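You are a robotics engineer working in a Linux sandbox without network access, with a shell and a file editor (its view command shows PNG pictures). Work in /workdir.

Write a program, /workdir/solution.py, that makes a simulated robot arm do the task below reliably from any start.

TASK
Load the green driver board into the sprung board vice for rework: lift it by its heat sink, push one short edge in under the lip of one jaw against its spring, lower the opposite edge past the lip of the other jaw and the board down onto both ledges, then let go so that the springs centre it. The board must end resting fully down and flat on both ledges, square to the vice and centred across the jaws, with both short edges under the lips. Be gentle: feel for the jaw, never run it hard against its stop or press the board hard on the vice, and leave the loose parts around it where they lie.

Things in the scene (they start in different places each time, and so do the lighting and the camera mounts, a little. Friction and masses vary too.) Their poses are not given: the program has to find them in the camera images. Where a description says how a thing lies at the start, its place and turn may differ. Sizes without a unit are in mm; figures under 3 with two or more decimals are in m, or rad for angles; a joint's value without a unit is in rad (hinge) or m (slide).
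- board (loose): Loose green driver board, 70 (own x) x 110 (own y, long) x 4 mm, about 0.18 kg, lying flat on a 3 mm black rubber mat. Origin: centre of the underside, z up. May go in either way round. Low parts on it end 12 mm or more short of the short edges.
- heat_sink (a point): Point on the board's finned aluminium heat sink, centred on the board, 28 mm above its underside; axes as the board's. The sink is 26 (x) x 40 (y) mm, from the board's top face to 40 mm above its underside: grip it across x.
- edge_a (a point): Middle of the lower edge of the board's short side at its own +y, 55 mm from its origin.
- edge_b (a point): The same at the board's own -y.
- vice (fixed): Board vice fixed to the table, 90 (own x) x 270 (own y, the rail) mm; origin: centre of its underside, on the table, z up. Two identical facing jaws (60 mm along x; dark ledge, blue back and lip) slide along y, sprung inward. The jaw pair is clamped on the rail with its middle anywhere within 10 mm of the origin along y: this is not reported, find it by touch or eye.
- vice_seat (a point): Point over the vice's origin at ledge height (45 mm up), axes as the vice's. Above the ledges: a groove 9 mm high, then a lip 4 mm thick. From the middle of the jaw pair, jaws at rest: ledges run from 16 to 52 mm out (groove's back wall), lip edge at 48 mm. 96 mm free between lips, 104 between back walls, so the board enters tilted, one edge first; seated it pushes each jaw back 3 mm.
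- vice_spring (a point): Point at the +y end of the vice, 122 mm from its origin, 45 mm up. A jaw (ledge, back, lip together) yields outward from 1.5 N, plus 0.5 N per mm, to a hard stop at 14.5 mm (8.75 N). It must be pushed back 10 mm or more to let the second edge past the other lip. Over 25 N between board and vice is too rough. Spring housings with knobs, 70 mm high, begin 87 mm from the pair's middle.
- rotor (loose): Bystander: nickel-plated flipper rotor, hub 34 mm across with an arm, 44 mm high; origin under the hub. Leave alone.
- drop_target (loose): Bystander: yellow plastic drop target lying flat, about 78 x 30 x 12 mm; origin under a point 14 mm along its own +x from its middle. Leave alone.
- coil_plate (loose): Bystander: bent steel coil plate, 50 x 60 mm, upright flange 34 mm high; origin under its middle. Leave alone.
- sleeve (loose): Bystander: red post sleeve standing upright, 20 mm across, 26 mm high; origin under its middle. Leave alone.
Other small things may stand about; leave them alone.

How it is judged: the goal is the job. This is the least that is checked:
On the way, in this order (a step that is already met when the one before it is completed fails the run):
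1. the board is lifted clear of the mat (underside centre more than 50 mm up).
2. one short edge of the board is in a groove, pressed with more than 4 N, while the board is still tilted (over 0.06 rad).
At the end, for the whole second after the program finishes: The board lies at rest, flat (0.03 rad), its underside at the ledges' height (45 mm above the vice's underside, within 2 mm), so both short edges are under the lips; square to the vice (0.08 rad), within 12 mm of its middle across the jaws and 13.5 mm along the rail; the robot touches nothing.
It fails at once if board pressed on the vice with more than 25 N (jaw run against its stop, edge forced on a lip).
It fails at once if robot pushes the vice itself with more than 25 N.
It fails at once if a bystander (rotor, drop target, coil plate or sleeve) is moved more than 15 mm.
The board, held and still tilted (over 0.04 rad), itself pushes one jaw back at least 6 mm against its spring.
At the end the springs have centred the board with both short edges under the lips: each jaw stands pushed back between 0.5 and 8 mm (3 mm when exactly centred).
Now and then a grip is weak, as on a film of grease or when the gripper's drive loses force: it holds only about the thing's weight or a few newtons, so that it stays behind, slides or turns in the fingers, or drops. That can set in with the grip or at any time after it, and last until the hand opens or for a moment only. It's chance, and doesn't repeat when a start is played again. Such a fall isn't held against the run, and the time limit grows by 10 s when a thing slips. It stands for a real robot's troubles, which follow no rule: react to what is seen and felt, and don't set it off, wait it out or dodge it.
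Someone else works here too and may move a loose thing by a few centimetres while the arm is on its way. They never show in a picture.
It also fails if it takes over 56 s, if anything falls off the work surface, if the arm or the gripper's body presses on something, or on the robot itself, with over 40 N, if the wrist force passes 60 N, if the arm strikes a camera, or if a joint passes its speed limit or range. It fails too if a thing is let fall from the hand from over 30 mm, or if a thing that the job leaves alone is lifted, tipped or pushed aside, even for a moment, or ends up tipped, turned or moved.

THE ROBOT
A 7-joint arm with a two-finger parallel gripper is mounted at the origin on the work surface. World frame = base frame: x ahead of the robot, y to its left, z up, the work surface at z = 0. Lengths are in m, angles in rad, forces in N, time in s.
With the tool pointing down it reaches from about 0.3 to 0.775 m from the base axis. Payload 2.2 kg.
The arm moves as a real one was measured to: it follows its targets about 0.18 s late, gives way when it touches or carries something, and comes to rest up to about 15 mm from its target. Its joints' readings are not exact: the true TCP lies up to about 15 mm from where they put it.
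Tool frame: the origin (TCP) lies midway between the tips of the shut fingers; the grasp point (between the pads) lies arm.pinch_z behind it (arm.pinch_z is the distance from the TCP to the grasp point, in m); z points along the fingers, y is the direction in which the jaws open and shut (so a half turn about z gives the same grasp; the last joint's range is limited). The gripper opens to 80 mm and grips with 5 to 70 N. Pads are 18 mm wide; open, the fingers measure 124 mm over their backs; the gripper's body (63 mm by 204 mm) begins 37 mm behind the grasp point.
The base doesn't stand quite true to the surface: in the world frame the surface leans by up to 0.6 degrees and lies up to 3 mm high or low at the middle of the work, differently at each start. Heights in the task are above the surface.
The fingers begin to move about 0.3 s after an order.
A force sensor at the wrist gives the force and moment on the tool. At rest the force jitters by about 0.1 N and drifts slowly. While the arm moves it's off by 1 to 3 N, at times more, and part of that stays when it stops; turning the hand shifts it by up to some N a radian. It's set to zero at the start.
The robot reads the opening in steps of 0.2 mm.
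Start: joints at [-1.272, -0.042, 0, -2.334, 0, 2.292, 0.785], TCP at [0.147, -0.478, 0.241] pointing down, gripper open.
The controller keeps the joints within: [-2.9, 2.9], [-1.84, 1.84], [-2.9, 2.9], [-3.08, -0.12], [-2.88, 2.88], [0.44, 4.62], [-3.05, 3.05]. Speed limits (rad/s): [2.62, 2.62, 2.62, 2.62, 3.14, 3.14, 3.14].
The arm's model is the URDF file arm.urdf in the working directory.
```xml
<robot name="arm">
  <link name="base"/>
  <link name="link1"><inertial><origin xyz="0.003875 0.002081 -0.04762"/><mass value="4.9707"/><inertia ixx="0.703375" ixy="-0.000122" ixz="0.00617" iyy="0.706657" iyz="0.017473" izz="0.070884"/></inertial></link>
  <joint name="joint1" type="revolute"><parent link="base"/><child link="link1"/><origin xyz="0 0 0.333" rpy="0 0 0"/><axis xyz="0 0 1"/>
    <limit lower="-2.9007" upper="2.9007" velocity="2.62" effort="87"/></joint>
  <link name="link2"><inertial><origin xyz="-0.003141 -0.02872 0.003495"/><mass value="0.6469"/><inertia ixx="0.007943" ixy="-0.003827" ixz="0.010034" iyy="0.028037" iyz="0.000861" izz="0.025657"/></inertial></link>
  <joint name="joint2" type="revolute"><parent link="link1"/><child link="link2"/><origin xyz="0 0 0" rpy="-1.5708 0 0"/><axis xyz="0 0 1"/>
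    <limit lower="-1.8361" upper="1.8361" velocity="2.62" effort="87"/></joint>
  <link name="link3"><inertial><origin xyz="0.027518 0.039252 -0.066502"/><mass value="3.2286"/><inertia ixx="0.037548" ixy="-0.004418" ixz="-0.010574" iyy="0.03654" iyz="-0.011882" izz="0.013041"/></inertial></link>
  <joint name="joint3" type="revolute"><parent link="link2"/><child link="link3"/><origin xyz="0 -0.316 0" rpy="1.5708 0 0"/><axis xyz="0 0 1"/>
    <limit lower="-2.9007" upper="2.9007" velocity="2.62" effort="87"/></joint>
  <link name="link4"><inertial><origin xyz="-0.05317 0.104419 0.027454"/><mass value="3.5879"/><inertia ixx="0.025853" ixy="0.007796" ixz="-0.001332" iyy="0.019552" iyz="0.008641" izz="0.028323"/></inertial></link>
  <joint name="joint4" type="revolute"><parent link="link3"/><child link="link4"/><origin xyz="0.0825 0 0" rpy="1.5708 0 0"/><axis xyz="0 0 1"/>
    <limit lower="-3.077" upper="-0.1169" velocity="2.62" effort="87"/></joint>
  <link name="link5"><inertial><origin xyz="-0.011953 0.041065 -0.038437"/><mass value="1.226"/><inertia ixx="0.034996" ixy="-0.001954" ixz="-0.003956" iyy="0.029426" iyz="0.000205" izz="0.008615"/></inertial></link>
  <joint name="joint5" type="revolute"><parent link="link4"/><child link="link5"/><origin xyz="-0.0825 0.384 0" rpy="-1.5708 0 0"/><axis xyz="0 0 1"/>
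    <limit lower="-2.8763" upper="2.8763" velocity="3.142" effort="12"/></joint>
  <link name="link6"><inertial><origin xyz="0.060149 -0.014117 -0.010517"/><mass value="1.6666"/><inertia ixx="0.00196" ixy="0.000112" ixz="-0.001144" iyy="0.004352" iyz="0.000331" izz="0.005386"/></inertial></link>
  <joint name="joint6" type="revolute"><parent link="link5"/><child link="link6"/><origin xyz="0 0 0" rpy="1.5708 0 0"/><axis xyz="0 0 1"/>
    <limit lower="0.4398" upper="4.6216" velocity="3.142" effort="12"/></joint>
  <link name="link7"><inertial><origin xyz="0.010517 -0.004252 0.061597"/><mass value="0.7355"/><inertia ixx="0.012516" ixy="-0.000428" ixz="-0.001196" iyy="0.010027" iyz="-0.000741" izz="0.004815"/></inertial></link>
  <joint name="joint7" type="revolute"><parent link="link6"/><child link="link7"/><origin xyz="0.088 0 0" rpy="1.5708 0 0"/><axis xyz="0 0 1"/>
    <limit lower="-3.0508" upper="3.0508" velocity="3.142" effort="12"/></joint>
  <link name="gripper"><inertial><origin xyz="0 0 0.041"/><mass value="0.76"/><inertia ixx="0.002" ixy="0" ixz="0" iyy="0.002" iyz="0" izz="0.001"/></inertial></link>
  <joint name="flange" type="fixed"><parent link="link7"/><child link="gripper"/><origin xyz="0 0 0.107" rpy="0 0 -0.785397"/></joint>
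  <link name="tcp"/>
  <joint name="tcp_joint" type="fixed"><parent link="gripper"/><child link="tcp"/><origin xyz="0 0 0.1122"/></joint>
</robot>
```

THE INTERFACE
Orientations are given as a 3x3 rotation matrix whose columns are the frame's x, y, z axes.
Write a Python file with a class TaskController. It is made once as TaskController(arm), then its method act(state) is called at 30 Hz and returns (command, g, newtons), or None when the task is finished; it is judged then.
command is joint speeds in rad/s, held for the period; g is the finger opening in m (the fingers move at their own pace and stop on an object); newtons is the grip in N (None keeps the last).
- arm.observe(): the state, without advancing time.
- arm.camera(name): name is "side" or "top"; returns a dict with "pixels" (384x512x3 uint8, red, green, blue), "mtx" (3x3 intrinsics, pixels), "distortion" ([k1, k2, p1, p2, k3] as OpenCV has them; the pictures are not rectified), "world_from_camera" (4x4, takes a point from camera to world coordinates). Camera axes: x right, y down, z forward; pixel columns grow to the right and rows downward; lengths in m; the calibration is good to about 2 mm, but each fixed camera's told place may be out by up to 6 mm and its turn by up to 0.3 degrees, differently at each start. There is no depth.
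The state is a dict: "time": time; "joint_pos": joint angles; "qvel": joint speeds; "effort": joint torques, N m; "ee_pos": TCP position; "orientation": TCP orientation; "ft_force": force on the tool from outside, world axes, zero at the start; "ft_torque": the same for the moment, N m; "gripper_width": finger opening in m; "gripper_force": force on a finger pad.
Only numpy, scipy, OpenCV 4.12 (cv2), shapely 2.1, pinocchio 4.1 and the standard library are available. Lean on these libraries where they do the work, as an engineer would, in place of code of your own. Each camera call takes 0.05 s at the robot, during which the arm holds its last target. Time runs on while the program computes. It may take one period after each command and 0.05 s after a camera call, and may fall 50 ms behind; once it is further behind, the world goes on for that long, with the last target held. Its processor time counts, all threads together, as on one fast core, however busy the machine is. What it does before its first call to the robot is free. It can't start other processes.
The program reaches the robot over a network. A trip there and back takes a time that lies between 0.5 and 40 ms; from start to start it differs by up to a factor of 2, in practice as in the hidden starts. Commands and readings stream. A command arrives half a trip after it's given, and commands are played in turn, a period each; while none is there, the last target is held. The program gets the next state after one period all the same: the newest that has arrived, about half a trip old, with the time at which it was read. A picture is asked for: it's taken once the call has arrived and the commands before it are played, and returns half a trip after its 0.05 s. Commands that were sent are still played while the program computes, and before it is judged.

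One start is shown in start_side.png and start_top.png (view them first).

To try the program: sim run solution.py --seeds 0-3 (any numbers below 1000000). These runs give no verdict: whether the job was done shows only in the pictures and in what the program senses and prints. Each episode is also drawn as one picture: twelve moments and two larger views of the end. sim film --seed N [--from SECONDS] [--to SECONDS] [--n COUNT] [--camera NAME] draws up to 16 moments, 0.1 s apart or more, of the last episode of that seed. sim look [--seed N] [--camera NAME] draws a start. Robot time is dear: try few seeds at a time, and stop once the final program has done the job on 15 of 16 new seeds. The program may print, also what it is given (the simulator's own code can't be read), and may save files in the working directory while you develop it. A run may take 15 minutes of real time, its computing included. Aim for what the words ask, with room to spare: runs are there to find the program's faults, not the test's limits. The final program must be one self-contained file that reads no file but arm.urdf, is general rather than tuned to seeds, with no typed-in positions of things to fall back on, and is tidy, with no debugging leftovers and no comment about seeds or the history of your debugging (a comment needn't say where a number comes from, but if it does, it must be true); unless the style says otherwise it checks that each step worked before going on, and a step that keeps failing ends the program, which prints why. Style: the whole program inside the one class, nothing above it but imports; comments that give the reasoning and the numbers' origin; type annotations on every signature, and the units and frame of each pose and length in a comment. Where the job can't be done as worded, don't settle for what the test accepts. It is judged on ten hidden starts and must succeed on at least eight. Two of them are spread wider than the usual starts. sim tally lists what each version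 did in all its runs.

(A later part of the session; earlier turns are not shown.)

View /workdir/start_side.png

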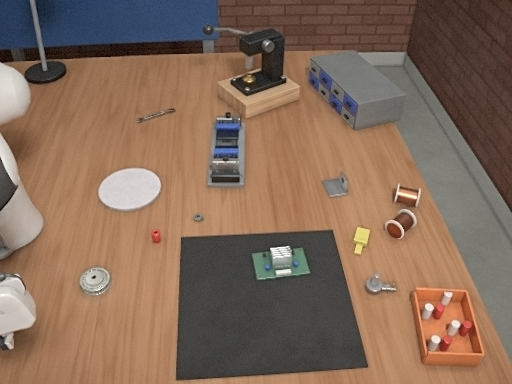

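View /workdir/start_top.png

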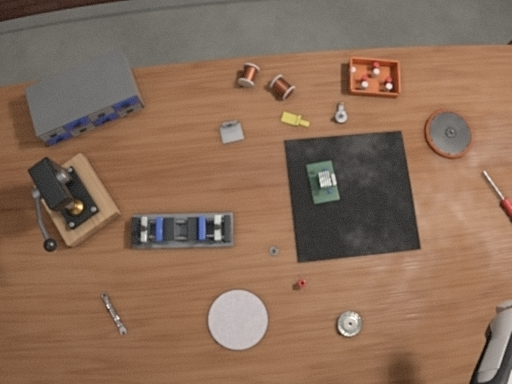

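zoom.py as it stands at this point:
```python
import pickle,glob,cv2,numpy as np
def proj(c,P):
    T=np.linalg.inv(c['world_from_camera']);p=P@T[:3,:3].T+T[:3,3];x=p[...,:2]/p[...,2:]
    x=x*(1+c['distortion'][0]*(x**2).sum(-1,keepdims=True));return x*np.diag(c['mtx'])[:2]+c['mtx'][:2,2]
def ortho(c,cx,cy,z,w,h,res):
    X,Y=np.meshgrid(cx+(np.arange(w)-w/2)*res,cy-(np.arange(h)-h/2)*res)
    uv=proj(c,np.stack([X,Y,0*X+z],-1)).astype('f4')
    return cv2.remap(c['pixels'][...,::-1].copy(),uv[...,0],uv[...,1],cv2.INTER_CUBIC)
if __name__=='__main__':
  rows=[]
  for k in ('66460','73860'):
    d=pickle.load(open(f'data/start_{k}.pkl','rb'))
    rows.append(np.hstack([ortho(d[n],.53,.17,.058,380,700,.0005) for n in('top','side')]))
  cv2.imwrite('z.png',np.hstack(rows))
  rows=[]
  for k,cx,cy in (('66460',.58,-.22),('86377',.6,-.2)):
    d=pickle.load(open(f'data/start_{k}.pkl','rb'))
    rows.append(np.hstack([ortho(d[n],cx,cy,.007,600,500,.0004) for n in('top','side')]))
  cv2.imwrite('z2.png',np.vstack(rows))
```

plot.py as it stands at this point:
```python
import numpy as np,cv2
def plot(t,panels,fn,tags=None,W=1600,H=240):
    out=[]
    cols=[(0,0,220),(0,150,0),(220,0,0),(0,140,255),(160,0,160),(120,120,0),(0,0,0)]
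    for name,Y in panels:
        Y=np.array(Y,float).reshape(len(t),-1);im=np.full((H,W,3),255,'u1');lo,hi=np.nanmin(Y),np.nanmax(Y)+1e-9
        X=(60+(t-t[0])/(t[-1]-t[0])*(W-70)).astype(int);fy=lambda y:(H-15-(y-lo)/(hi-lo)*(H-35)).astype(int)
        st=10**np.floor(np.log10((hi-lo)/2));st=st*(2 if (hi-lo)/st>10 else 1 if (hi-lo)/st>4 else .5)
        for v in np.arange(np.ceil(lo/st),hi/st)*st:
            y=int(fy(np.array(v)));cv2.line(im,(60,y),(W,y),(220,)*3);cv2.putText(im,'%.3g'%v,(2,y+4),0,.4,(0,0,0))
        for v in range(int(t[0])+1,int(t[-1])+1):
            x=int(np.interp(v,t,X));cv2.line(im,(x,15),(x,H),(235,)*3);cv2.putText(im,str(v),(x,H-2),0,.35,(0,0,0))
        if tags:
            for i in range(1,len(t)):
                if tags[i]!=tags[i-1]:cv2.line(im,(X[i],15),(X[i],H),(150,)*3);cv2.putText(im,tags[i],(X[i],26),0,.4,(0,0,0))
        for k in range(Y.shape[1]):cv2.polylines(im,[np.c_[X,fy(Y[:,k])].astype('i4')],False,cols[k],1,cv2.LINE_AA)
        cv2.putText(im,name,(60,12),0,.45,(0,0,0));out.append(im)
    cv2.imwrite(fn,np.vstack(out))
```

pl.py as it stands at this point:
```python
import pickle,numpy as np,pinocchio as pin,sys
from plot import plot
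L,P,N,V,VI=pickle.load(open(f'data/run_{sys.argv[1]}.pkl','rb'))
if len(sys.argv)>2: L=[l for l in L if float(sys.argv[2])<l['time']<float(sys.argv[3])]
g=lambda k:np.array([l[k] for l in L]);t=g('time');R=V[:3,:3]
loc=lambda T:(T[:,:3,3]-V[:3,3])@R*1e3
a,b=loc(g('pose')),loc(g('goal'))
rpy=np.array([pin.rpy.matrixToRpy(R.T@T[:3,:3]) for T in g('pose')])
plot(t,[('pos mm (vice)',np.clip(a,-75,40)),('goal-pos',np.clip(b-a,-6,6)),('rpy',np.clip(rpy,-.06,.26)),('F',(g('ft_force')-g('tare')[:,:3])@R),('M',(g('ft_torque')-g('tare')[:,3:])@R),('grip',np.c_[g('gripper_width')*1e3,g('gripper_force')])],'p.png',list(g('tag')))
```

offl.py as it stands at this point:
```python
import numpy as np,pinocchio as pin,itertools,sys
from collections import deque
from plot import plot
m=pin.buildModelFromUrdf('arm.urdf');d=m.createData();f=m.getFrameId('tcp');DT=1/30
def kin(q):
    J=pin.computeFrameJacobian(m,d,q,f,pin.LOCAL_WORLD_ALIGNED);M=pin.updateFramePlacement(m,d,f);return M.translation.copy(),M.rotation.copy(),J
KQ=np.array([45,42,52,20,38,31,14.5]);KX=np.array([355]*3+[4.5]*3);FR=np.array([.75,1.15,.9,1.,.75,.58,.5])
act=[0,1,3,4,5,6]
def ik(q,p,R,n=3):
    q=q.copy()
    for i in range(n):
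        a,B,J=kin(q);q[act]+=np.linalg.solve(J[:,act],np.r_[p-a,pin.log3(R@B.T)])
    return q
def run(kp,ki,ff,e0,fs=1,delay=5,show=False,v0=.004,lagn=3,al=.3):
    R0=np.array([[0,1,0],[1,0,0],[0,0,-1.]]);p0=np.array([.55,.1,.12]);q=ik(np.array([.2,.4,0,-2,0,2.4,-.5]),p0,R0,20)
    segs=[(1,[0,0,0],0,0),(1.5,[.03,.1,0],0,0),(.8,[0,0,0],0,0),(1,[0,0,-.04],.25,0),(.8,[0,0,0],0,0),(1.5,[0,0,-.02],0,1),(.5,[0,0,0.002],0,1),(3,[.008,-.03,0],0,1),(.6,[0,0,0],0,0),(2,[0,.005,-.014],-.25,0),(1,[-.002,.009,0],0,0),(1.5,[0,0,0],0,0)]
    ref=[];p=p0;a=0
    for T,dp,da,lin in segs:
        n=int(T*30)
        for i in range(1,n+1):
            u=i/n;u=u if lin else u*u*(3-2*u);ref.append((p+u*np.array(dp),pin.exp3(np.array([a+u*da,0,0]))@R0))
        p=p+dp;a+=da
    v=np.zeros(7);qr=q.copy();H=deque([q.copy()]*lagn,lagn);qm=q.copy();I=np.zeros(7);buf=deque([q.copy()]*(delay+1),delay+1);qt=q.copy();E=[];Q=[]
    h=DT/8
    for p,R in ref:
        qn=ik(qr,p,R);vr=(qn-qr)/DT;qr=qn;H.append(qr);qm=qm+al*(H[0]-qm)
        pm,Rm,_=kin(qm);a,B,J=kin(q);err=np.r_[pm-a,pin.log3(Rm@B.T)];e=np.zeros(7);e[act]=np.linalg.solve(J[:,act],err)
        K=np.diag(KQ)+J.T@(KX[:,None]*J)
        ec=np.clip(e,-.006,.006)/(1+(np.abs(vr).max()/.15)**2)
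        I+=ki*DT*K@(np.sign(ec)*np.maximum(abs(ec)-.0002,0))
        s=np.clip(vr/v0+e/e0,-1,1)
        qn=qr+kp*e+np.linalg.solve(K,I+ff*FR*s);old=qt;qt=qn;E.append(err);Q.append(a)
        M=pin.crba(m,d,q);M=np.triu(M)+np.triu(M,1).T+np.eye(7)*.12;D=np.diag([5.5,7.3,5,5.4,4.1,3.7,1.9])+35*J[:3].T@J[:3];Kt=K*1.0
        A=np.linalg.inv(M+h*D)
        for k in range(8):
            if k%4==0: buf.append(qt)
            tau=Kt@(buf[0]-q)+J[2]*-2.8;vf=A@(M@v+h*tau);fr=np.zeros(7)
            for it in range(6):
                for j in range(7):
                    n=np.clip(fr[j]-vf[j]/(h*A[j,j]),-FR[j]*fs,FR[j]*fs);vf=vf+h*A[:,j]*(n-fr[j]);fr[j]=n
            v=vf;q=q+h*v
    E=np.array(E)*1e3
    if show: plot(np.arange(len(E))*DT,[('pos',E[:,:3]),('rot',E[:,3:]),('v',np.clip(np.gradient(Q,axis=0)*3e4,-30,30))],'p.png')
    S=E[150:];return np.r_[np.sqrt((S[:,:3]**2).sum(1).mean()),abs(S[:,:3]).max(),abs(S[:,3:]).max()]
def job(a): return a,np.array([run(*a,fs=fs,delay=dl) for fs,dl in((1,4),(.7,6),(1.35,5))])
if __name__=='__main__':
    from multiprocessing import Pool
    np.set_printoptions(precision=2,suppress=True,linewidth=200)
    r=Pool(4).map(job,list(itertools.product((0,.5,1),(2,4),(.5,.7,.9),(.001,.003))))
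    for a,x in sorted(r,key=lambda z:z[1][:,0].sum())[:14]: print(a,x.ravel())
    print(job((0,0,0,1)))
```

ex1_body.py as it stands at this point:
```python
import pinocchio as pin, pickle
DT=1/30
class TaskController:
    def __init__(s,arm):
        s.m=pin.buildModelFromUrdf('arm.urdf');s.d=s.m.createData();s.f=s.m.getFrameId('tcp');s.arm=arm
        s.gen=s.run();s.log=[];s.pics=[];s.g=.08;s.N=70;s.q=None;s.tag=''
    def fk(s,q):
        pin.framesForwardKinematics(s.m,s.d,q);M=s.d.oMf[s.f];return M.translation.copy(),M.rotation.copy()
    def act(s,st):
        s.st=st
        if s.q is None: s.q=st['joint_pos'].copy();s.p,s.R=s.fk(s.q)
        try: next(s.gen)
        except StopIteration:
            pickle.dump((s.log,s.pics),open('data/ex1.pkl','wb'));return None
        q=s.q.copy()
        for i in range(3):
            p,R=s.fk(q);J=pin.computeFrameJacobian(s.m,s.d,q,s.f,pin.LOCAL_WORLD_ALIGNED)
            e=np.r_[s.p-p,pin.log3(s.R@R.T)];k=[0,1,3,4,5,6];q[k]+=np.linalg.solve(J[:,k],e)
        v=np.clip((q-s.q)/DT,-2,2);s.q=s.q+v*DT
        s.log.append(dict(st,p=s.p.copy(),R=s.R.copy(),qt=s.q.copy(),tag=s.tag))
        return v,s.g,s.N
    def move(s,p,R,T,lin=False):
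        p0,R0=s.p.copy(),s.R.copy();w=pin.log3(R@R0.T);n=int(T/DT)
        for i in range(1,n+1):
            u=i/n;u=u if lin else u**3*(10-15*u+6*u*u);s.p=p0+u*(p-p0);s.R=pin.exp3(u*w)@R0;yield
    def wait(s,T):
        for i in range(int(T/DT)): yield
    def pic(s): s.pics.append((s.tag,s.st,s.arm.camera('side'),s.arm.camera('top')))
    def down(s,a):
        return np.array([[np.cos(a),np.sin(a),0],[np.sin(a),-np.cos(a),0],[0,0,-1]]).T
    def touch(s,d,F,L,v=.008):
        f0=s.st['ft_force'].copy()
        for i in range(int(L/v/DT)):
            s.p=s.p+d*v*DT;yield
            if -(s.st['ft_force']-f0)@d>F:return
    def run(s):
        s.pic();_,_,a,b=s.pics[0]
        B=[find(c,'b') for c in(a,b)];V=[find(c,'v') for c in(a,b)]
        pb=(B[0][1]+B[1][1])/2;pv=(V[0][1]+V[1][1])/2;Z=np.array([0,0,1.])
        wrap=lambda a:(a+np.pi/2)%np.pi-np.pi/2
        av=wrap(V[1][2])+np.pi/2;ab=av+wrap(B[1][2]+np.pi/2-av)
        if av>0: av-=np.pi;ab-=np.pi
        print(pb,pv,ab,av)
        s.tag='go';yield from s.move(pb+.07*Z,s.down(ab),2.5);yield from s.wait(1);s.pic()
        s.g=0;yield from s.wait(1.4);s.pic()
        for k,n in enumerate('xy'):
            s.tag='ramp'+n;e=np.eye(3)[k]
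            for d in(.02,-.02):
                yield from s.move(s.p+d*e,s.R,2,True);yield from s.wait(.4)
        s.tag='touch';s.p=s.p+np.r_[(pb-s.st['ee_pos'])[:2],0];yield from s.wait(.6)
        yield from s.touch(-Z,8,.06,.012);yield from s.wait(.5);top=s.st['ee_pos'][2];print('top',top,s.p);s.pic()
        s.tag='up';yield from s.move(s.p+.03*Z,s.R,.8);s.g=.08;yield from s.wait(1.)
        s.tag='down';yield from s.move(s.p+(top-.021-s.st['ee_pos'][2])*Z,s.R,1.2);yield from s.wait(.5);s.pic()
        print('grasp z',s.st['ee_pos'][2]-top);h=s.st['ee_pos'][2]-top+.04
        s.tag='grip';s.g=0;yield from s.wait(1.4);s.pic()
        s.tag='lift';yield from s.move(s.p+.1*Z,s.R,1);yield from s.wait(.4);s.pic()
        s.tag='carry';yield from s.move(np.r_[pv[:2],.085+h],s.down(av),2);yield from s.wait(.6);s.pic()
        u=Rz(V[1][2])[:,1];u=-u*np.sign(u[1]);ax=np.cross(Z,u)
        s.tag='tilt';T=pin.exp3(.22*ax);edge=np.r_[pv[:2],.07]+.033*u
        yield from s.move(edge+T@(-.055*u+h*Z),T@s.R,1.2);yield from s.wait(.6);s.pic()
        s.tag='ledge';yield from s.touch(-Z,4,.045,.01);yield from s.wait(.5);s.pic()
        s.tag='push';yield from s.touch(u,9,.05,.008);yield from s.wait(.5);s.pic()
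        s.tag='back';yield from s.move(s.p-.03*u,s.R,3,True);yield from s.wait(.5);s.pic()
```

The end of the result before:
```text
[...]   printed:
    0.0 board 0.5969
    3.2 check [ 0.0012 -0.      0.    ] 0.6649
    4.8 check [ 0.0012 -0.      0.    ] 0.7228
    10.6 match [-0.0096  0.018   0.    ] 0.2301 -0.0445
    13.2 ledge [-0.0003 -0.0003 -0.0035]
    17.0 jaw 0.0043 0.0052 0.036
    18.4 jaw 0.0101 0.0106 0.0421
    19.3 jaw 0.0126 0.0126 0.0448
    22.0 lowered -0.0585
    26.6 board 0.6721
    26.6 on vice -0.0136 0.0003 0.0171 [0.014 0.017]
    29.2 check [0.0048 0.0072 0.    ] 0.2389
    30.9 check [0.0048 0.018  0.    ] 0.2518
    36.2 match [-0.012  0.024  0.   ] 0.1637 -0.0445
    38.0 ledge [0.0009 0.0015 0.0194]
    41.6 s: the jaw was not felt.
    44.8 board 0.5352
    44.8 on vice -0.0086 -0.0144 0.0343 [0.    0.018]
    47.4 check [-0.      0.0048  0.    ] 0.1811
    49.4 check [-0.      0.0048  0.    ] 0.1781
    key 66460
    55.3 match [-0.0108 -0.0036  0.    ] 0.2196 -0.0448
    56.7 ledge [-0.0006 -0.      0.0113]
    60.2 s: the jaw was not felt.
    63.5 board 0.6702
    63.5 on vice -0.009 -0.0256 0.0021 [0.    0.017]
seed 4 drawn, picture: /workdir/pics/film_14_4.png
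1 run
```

```bash
cd /workdir; python3 pl.py 66460 8 25; cat > crops.py <<'E'
import pickle,numpy as np,cv2,sys
from zoom import proj
L,P,N,V,VI=pickle.load(open(f'data/run_{sys.argv[1]}.pkl','rb'))
r=[]
for n,st,c in P[2:]:
    if len(sys.argv)>2 and not float(sys.argv[2])<st['time']<float(sys.argv[3]): continue
    u=proj(c,V[:3,3] if st['ee_pos'][2]>.2 else st['ee_pos']-[0,0,.02]);im=cv2.getRectSubPix(c['pixels'][...,::-1].copy(),(76,76),tuple(u.astype(float)));im=cv2.resize(im,None,fx=5,fy=5,interpolation=cv2.INTER_CUBIC)
    cv2.putText(im,'%.1f'%st['time'],(5,20),0,.6,(0,255,255),2);r.append(im)
while len(r)%4:r.append(r[0]*0)
cv2.imwrite('z.png',np.vstack([np.hstack(r[i:i+4]) for i in range(0,len(r),4)]))
E
python3 crops.py 66460
```

View /workdir/p.png

View /workdir/z.png

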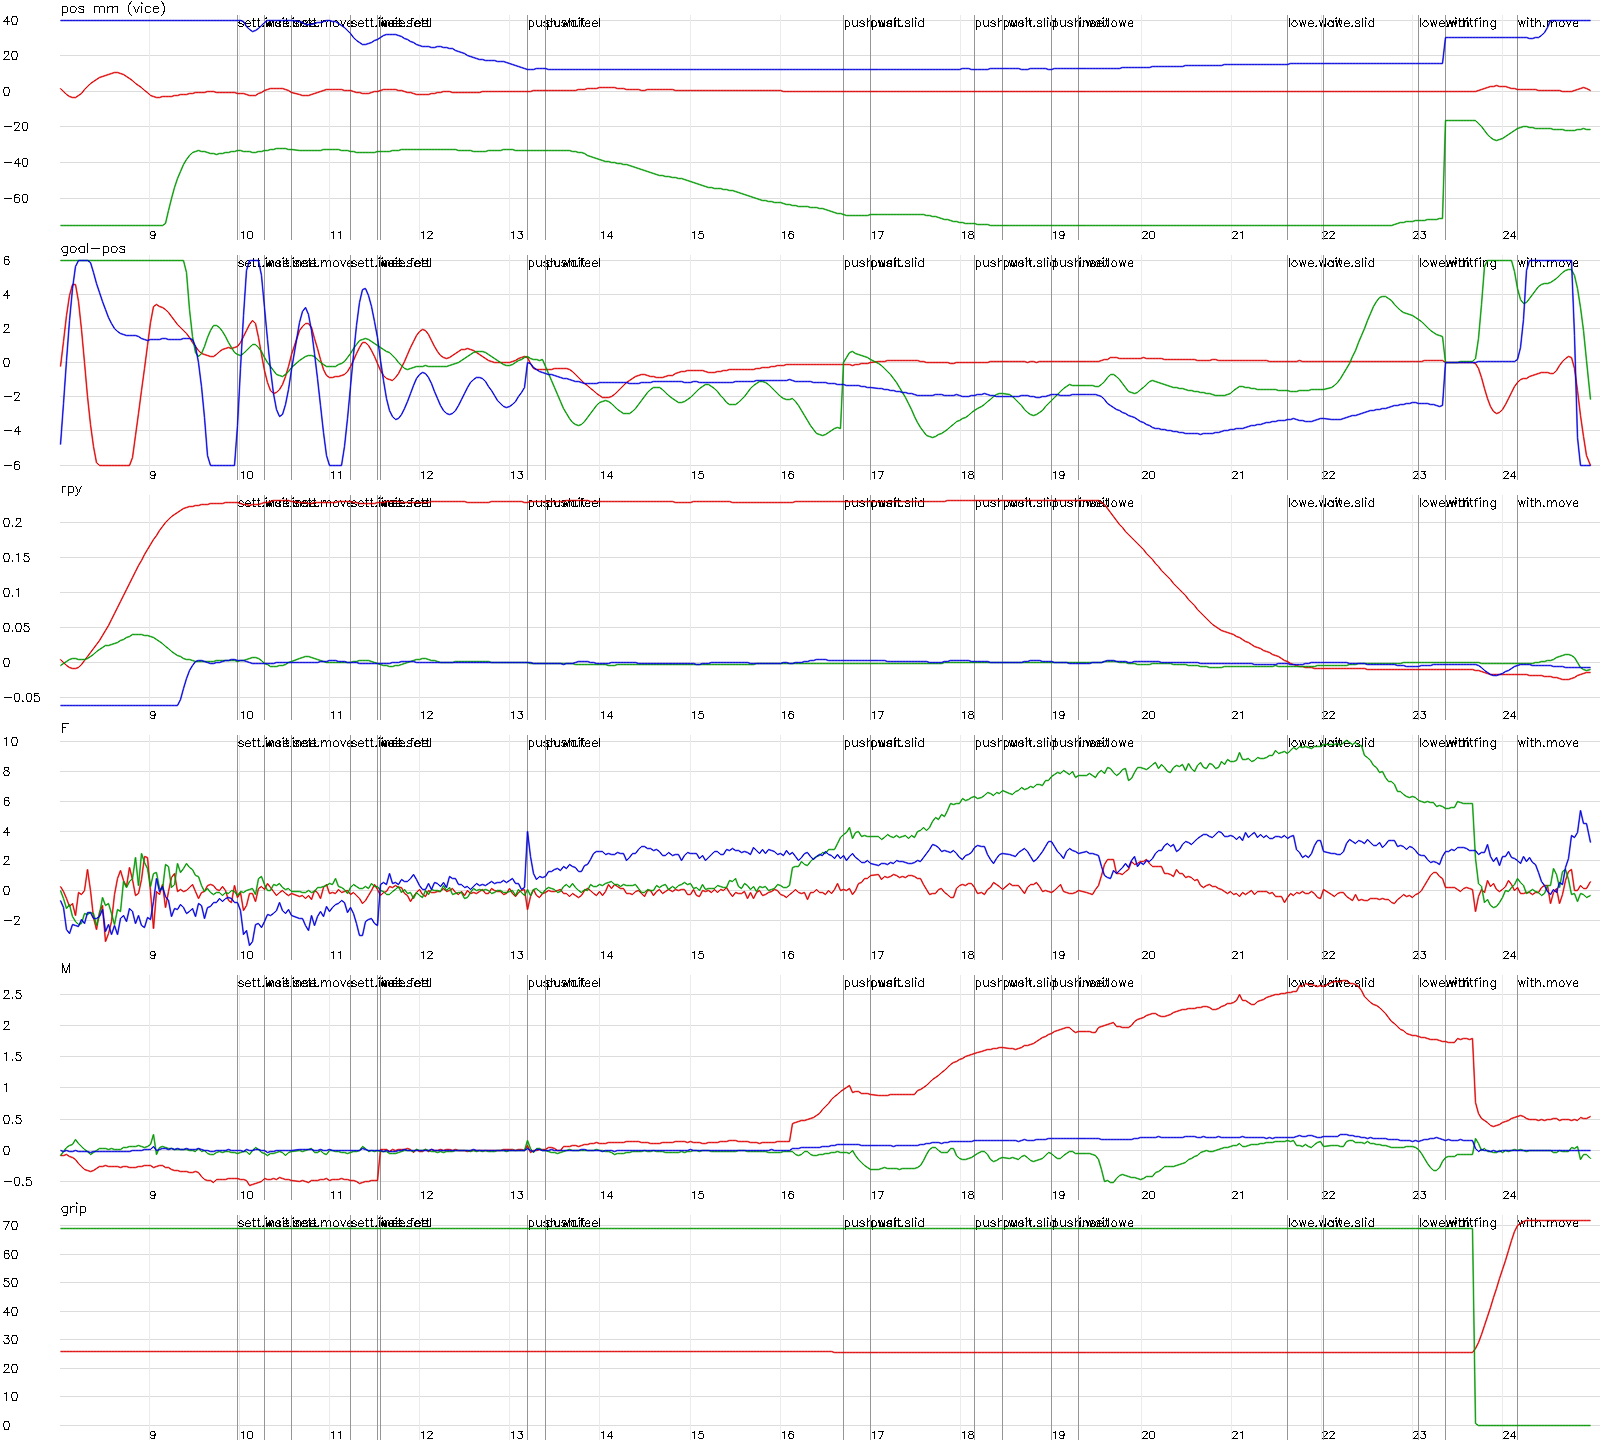

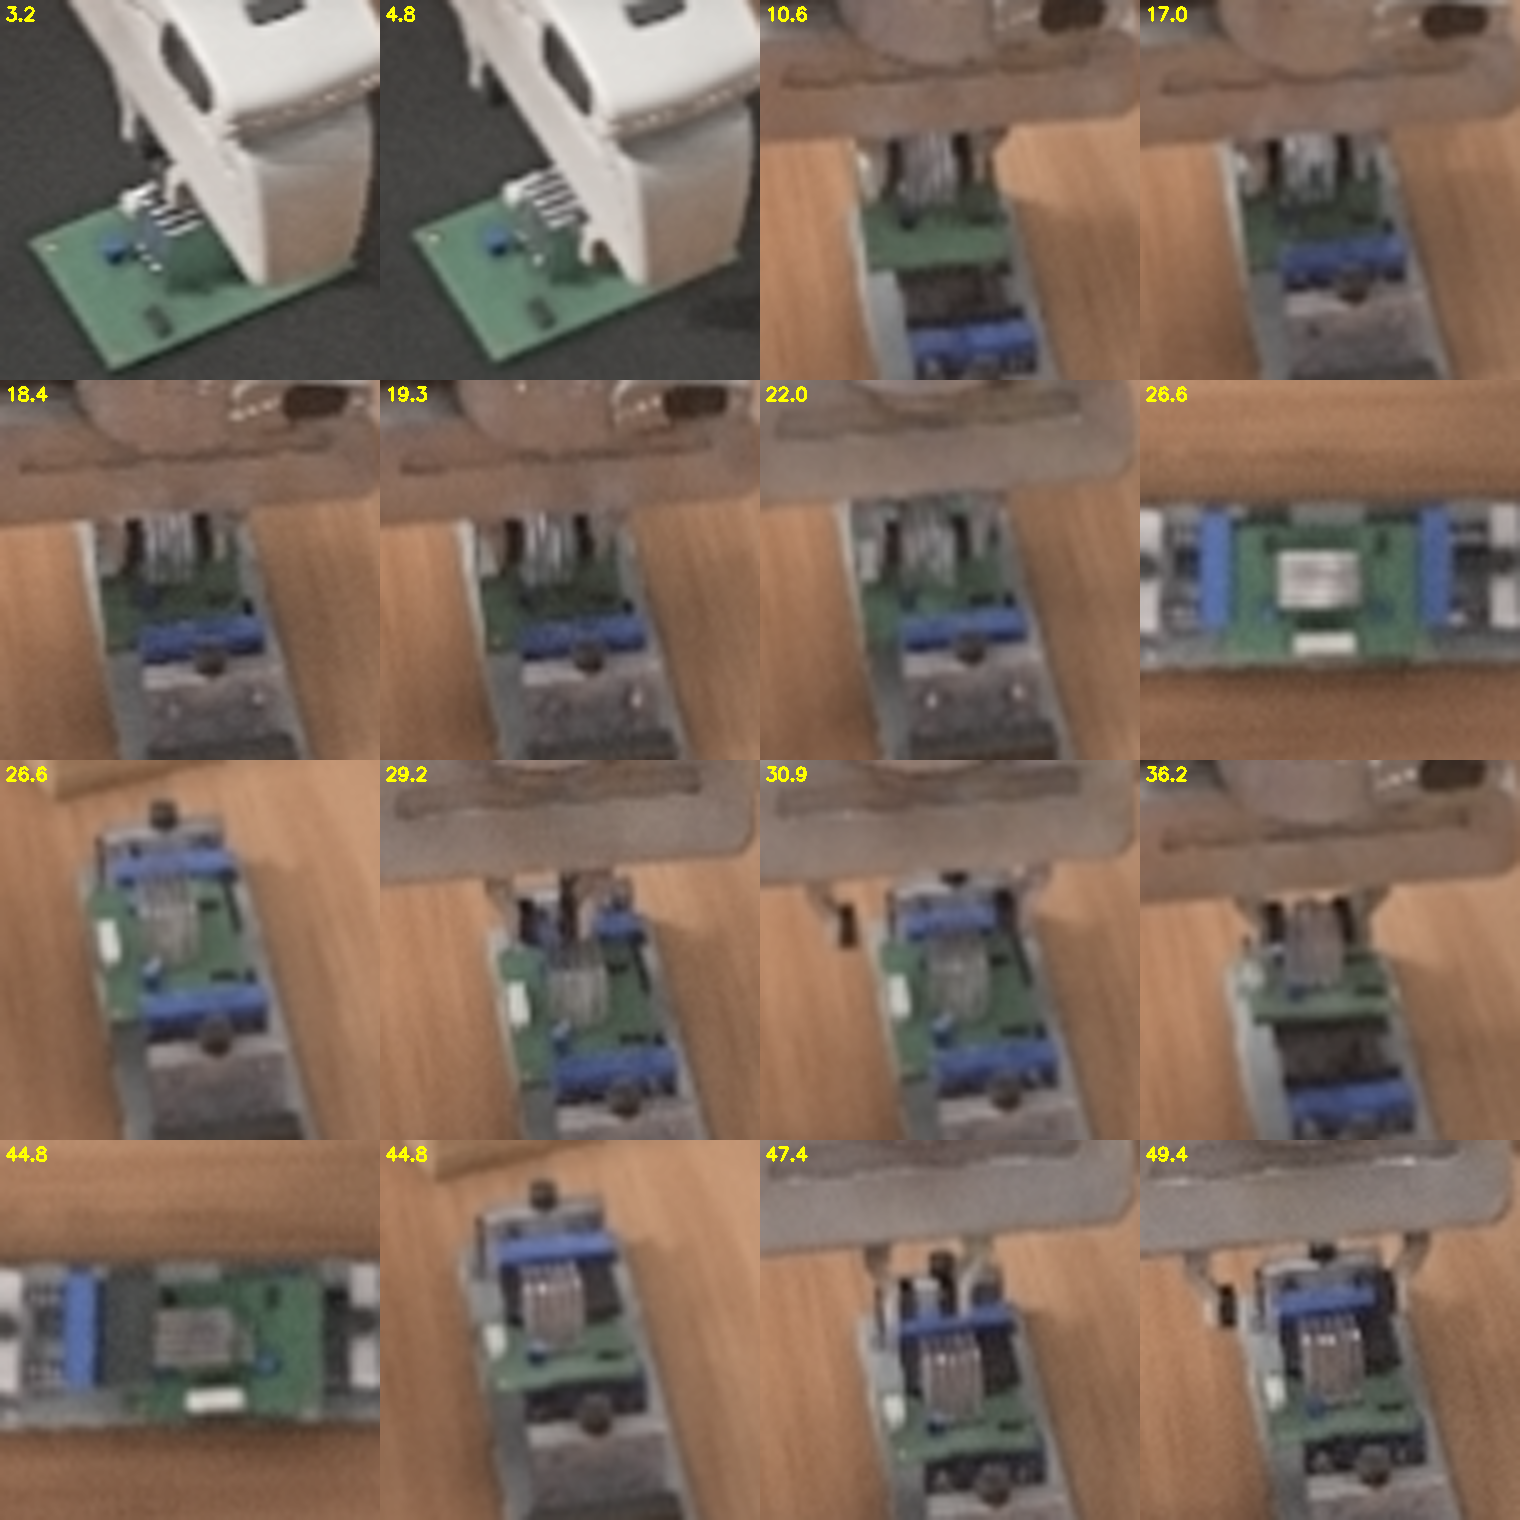

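```bash
cd /workdir; python3 - <<'E'
import re
s=open('offl.py').read()
s=s.replace("(1,[0,0,-.04],.25,0),(.8,[0,0,0],0,0)","(1,[0,0,0],.25,0),(.7,[0,0,-.025],0,0),(.8,[0,0,0],0,0),(.7,[.01,-.015,-.01],0,0),(.8,[0,0,0],0,0)").replace("u*u*(3-2*u)","u**3*(10-15*u+6*u*u)")
s=s.replace("def run(kp,ki,ff,e0,","def run(kp,ki,ff,e0,kd,al,").replace(",al=.3):","):")
s=s.replace("qm=qm+al*(H[0]-qm)","vm=al*(H[0]-qm)/DT;qm=qm+al*(H[0]-qm)").replace("qn=qr+kp*e+","qn=qr+kp*e+kd*(vm-v)+")
s=s.replace("itertools.product((0,.5,1),(2,4),(.5,.7,.9),(.001,.003))","itertools.product((0.,.4,.8),(2.5,),(.65,.85),(.0015,.003),(0,.06,.12),(.25,.33))").replace("print(job((0,0,0,1)))","print(job((1,3,.8,.002,0,.3)));run(1,3,.8,.002,0,.3,show=True)").replace("((1,4),(.7,6),(1.35,5))","((1,5),(.75,6),(1.3,4))")
open('offl.py','w').write(s)
E
OMP_NUM_THREADS=1 python3 offl.py
python3 - <<'E'
import pickle,numpy as np,pinocchio as pin
from plot import plot
L,P,N,V,VI=pickle.load(open('data/run_66460.pkl','rb'));L0=L
# gravity moment of the hand from free-space samples, and sensor lever from the push
g=lambda k:np.array([l[k] for l in L]);t=g('time');R=V[:3,:3]
sel=(t>13)&(t<25)
F=(g('ft_force')-g('tare')[:,:3])@R;M=(g('ft_torque')-g('tare')[:,3:])@R;th=np.array([np.arcsin((R.T@T[:3,:3])[2,1]) for T in g('pose')])
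k=(t>14)&(t<19.3);print(np.linalg.lstsq(np.c_[F[k,1],F[k,2],F[k,0]*0+1],M[k,0],rcond=None)[0])
out=[]
for Ls in(.21,.22,.23):
    h=Ls+.015;ry=-.055*np.cos(th)+h*np.sin(th);rz=-.055*np.sin(th)-h*np.cos(th)
    out.append(M[:,0]-(ry*F[:,2]-rz*F[:,1])-2.15*(.23-th))
plot(t[sel],[('res',np.array(out).T[sel]),('th',th[sel]),('F',F[sel]),('z',np.clip(g('pose')[sel,2,3]*1e3,50,64))],'z2.png')
E
```

View /workdir/z2.png

View /workdir/p.png

```text
(0.8, 2.5, 0.85, 0.0015, 0.06, 0.25) [ 0.93  3.38  8.7   0.94  4.38  9.59  1.3   3.   15.61]
(0.8, 2.5, 0.85, 0.003, 0.12, 0.25) [ 0.99  2.4  10.23  0.75  3.    6.55  1.48  3.34 15.77]
(0.4, 2.5, 0.85, 0.0015, 0.12, 0.25) [ 0.94  2.54 10.88  0.74  2.76  8.06  1.56  3.46 20.21]
(0.4, 2.5, 0.85, 0.0015, 0.06, 0.25) [ 1.06  3.02 10.46  0.87  3.78  8.    1.56  3.84 19.93]
(0.8, 2.5, 0.85, 0.003, 0.06, 0.25) [ 1.1   3.45  9.25  0.95  4.36  6.06  1.46  3.11 15.81]
(0.8, 2.5, 0.85, 0.003, 0.12, 0.33) [ 1.12  3.    9.63  0.84  2.93  9.67  1.58  3.37 15.52]
(0.8, 2.5, 0.65, 0.0015, 0.12, 0.25) [ 1.11  2.85 14.04  0.86  2.71 10.97  1.59  3.7  21.07]
(0.8, 2.5, 0.85, 0.0015, 0.06, 0.33) [ 1.06  3.33  9.17  1.04  4.52 10.2   1.46  3.55 15.84]
(0.4, 2.5, 0.85, 0.0015, 0.12, 0.33) [ 1.09  3.16 11.57  0.83  3.01 12.77  1.66  3.96 19.6 ]
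(0.4, 2.5, 0.85, 0.003, 0.12, 0.25) [ 1.13  2.52 11.48  0.8   2.72  7.94  1.85  4.13 20.68]
(0.8, 2.5, 0.65, 0.0015, 0.06, 0.25) [ 1.25  3.29 14.08  1.    4.    8.06  1.59  3.58 20.84]
(0.8, 2.5, 0.65, 0.003, 0.12, 0.25) [ 1.27  2.81 14.83  0.96  2.78 11.64  1.67  3.77 21.8 ]
(0.4, 2.5, 0.85, 0.0015, 0.06, 0.33) [ 1.21  3.77 11.49  0.99  3.8  12.67  1.74  4.   19.92]
(0.8, 2.5, 0.65, 0.0015, 0.12, 0.33) [ 1.23  3.4  13.78  0.99  3.22 11.11  1.73  4.01 21.22]
((1, 3, 0.8, 0.002, 0, 0.3), array([[ 1.37,  5.78, 11.39],
       [ 2.17,  6.53, 10.13],
       [ 1.57,  4.37, 18.62]]))
[ 0.23670494  0.03148985 -0.01472545]
```

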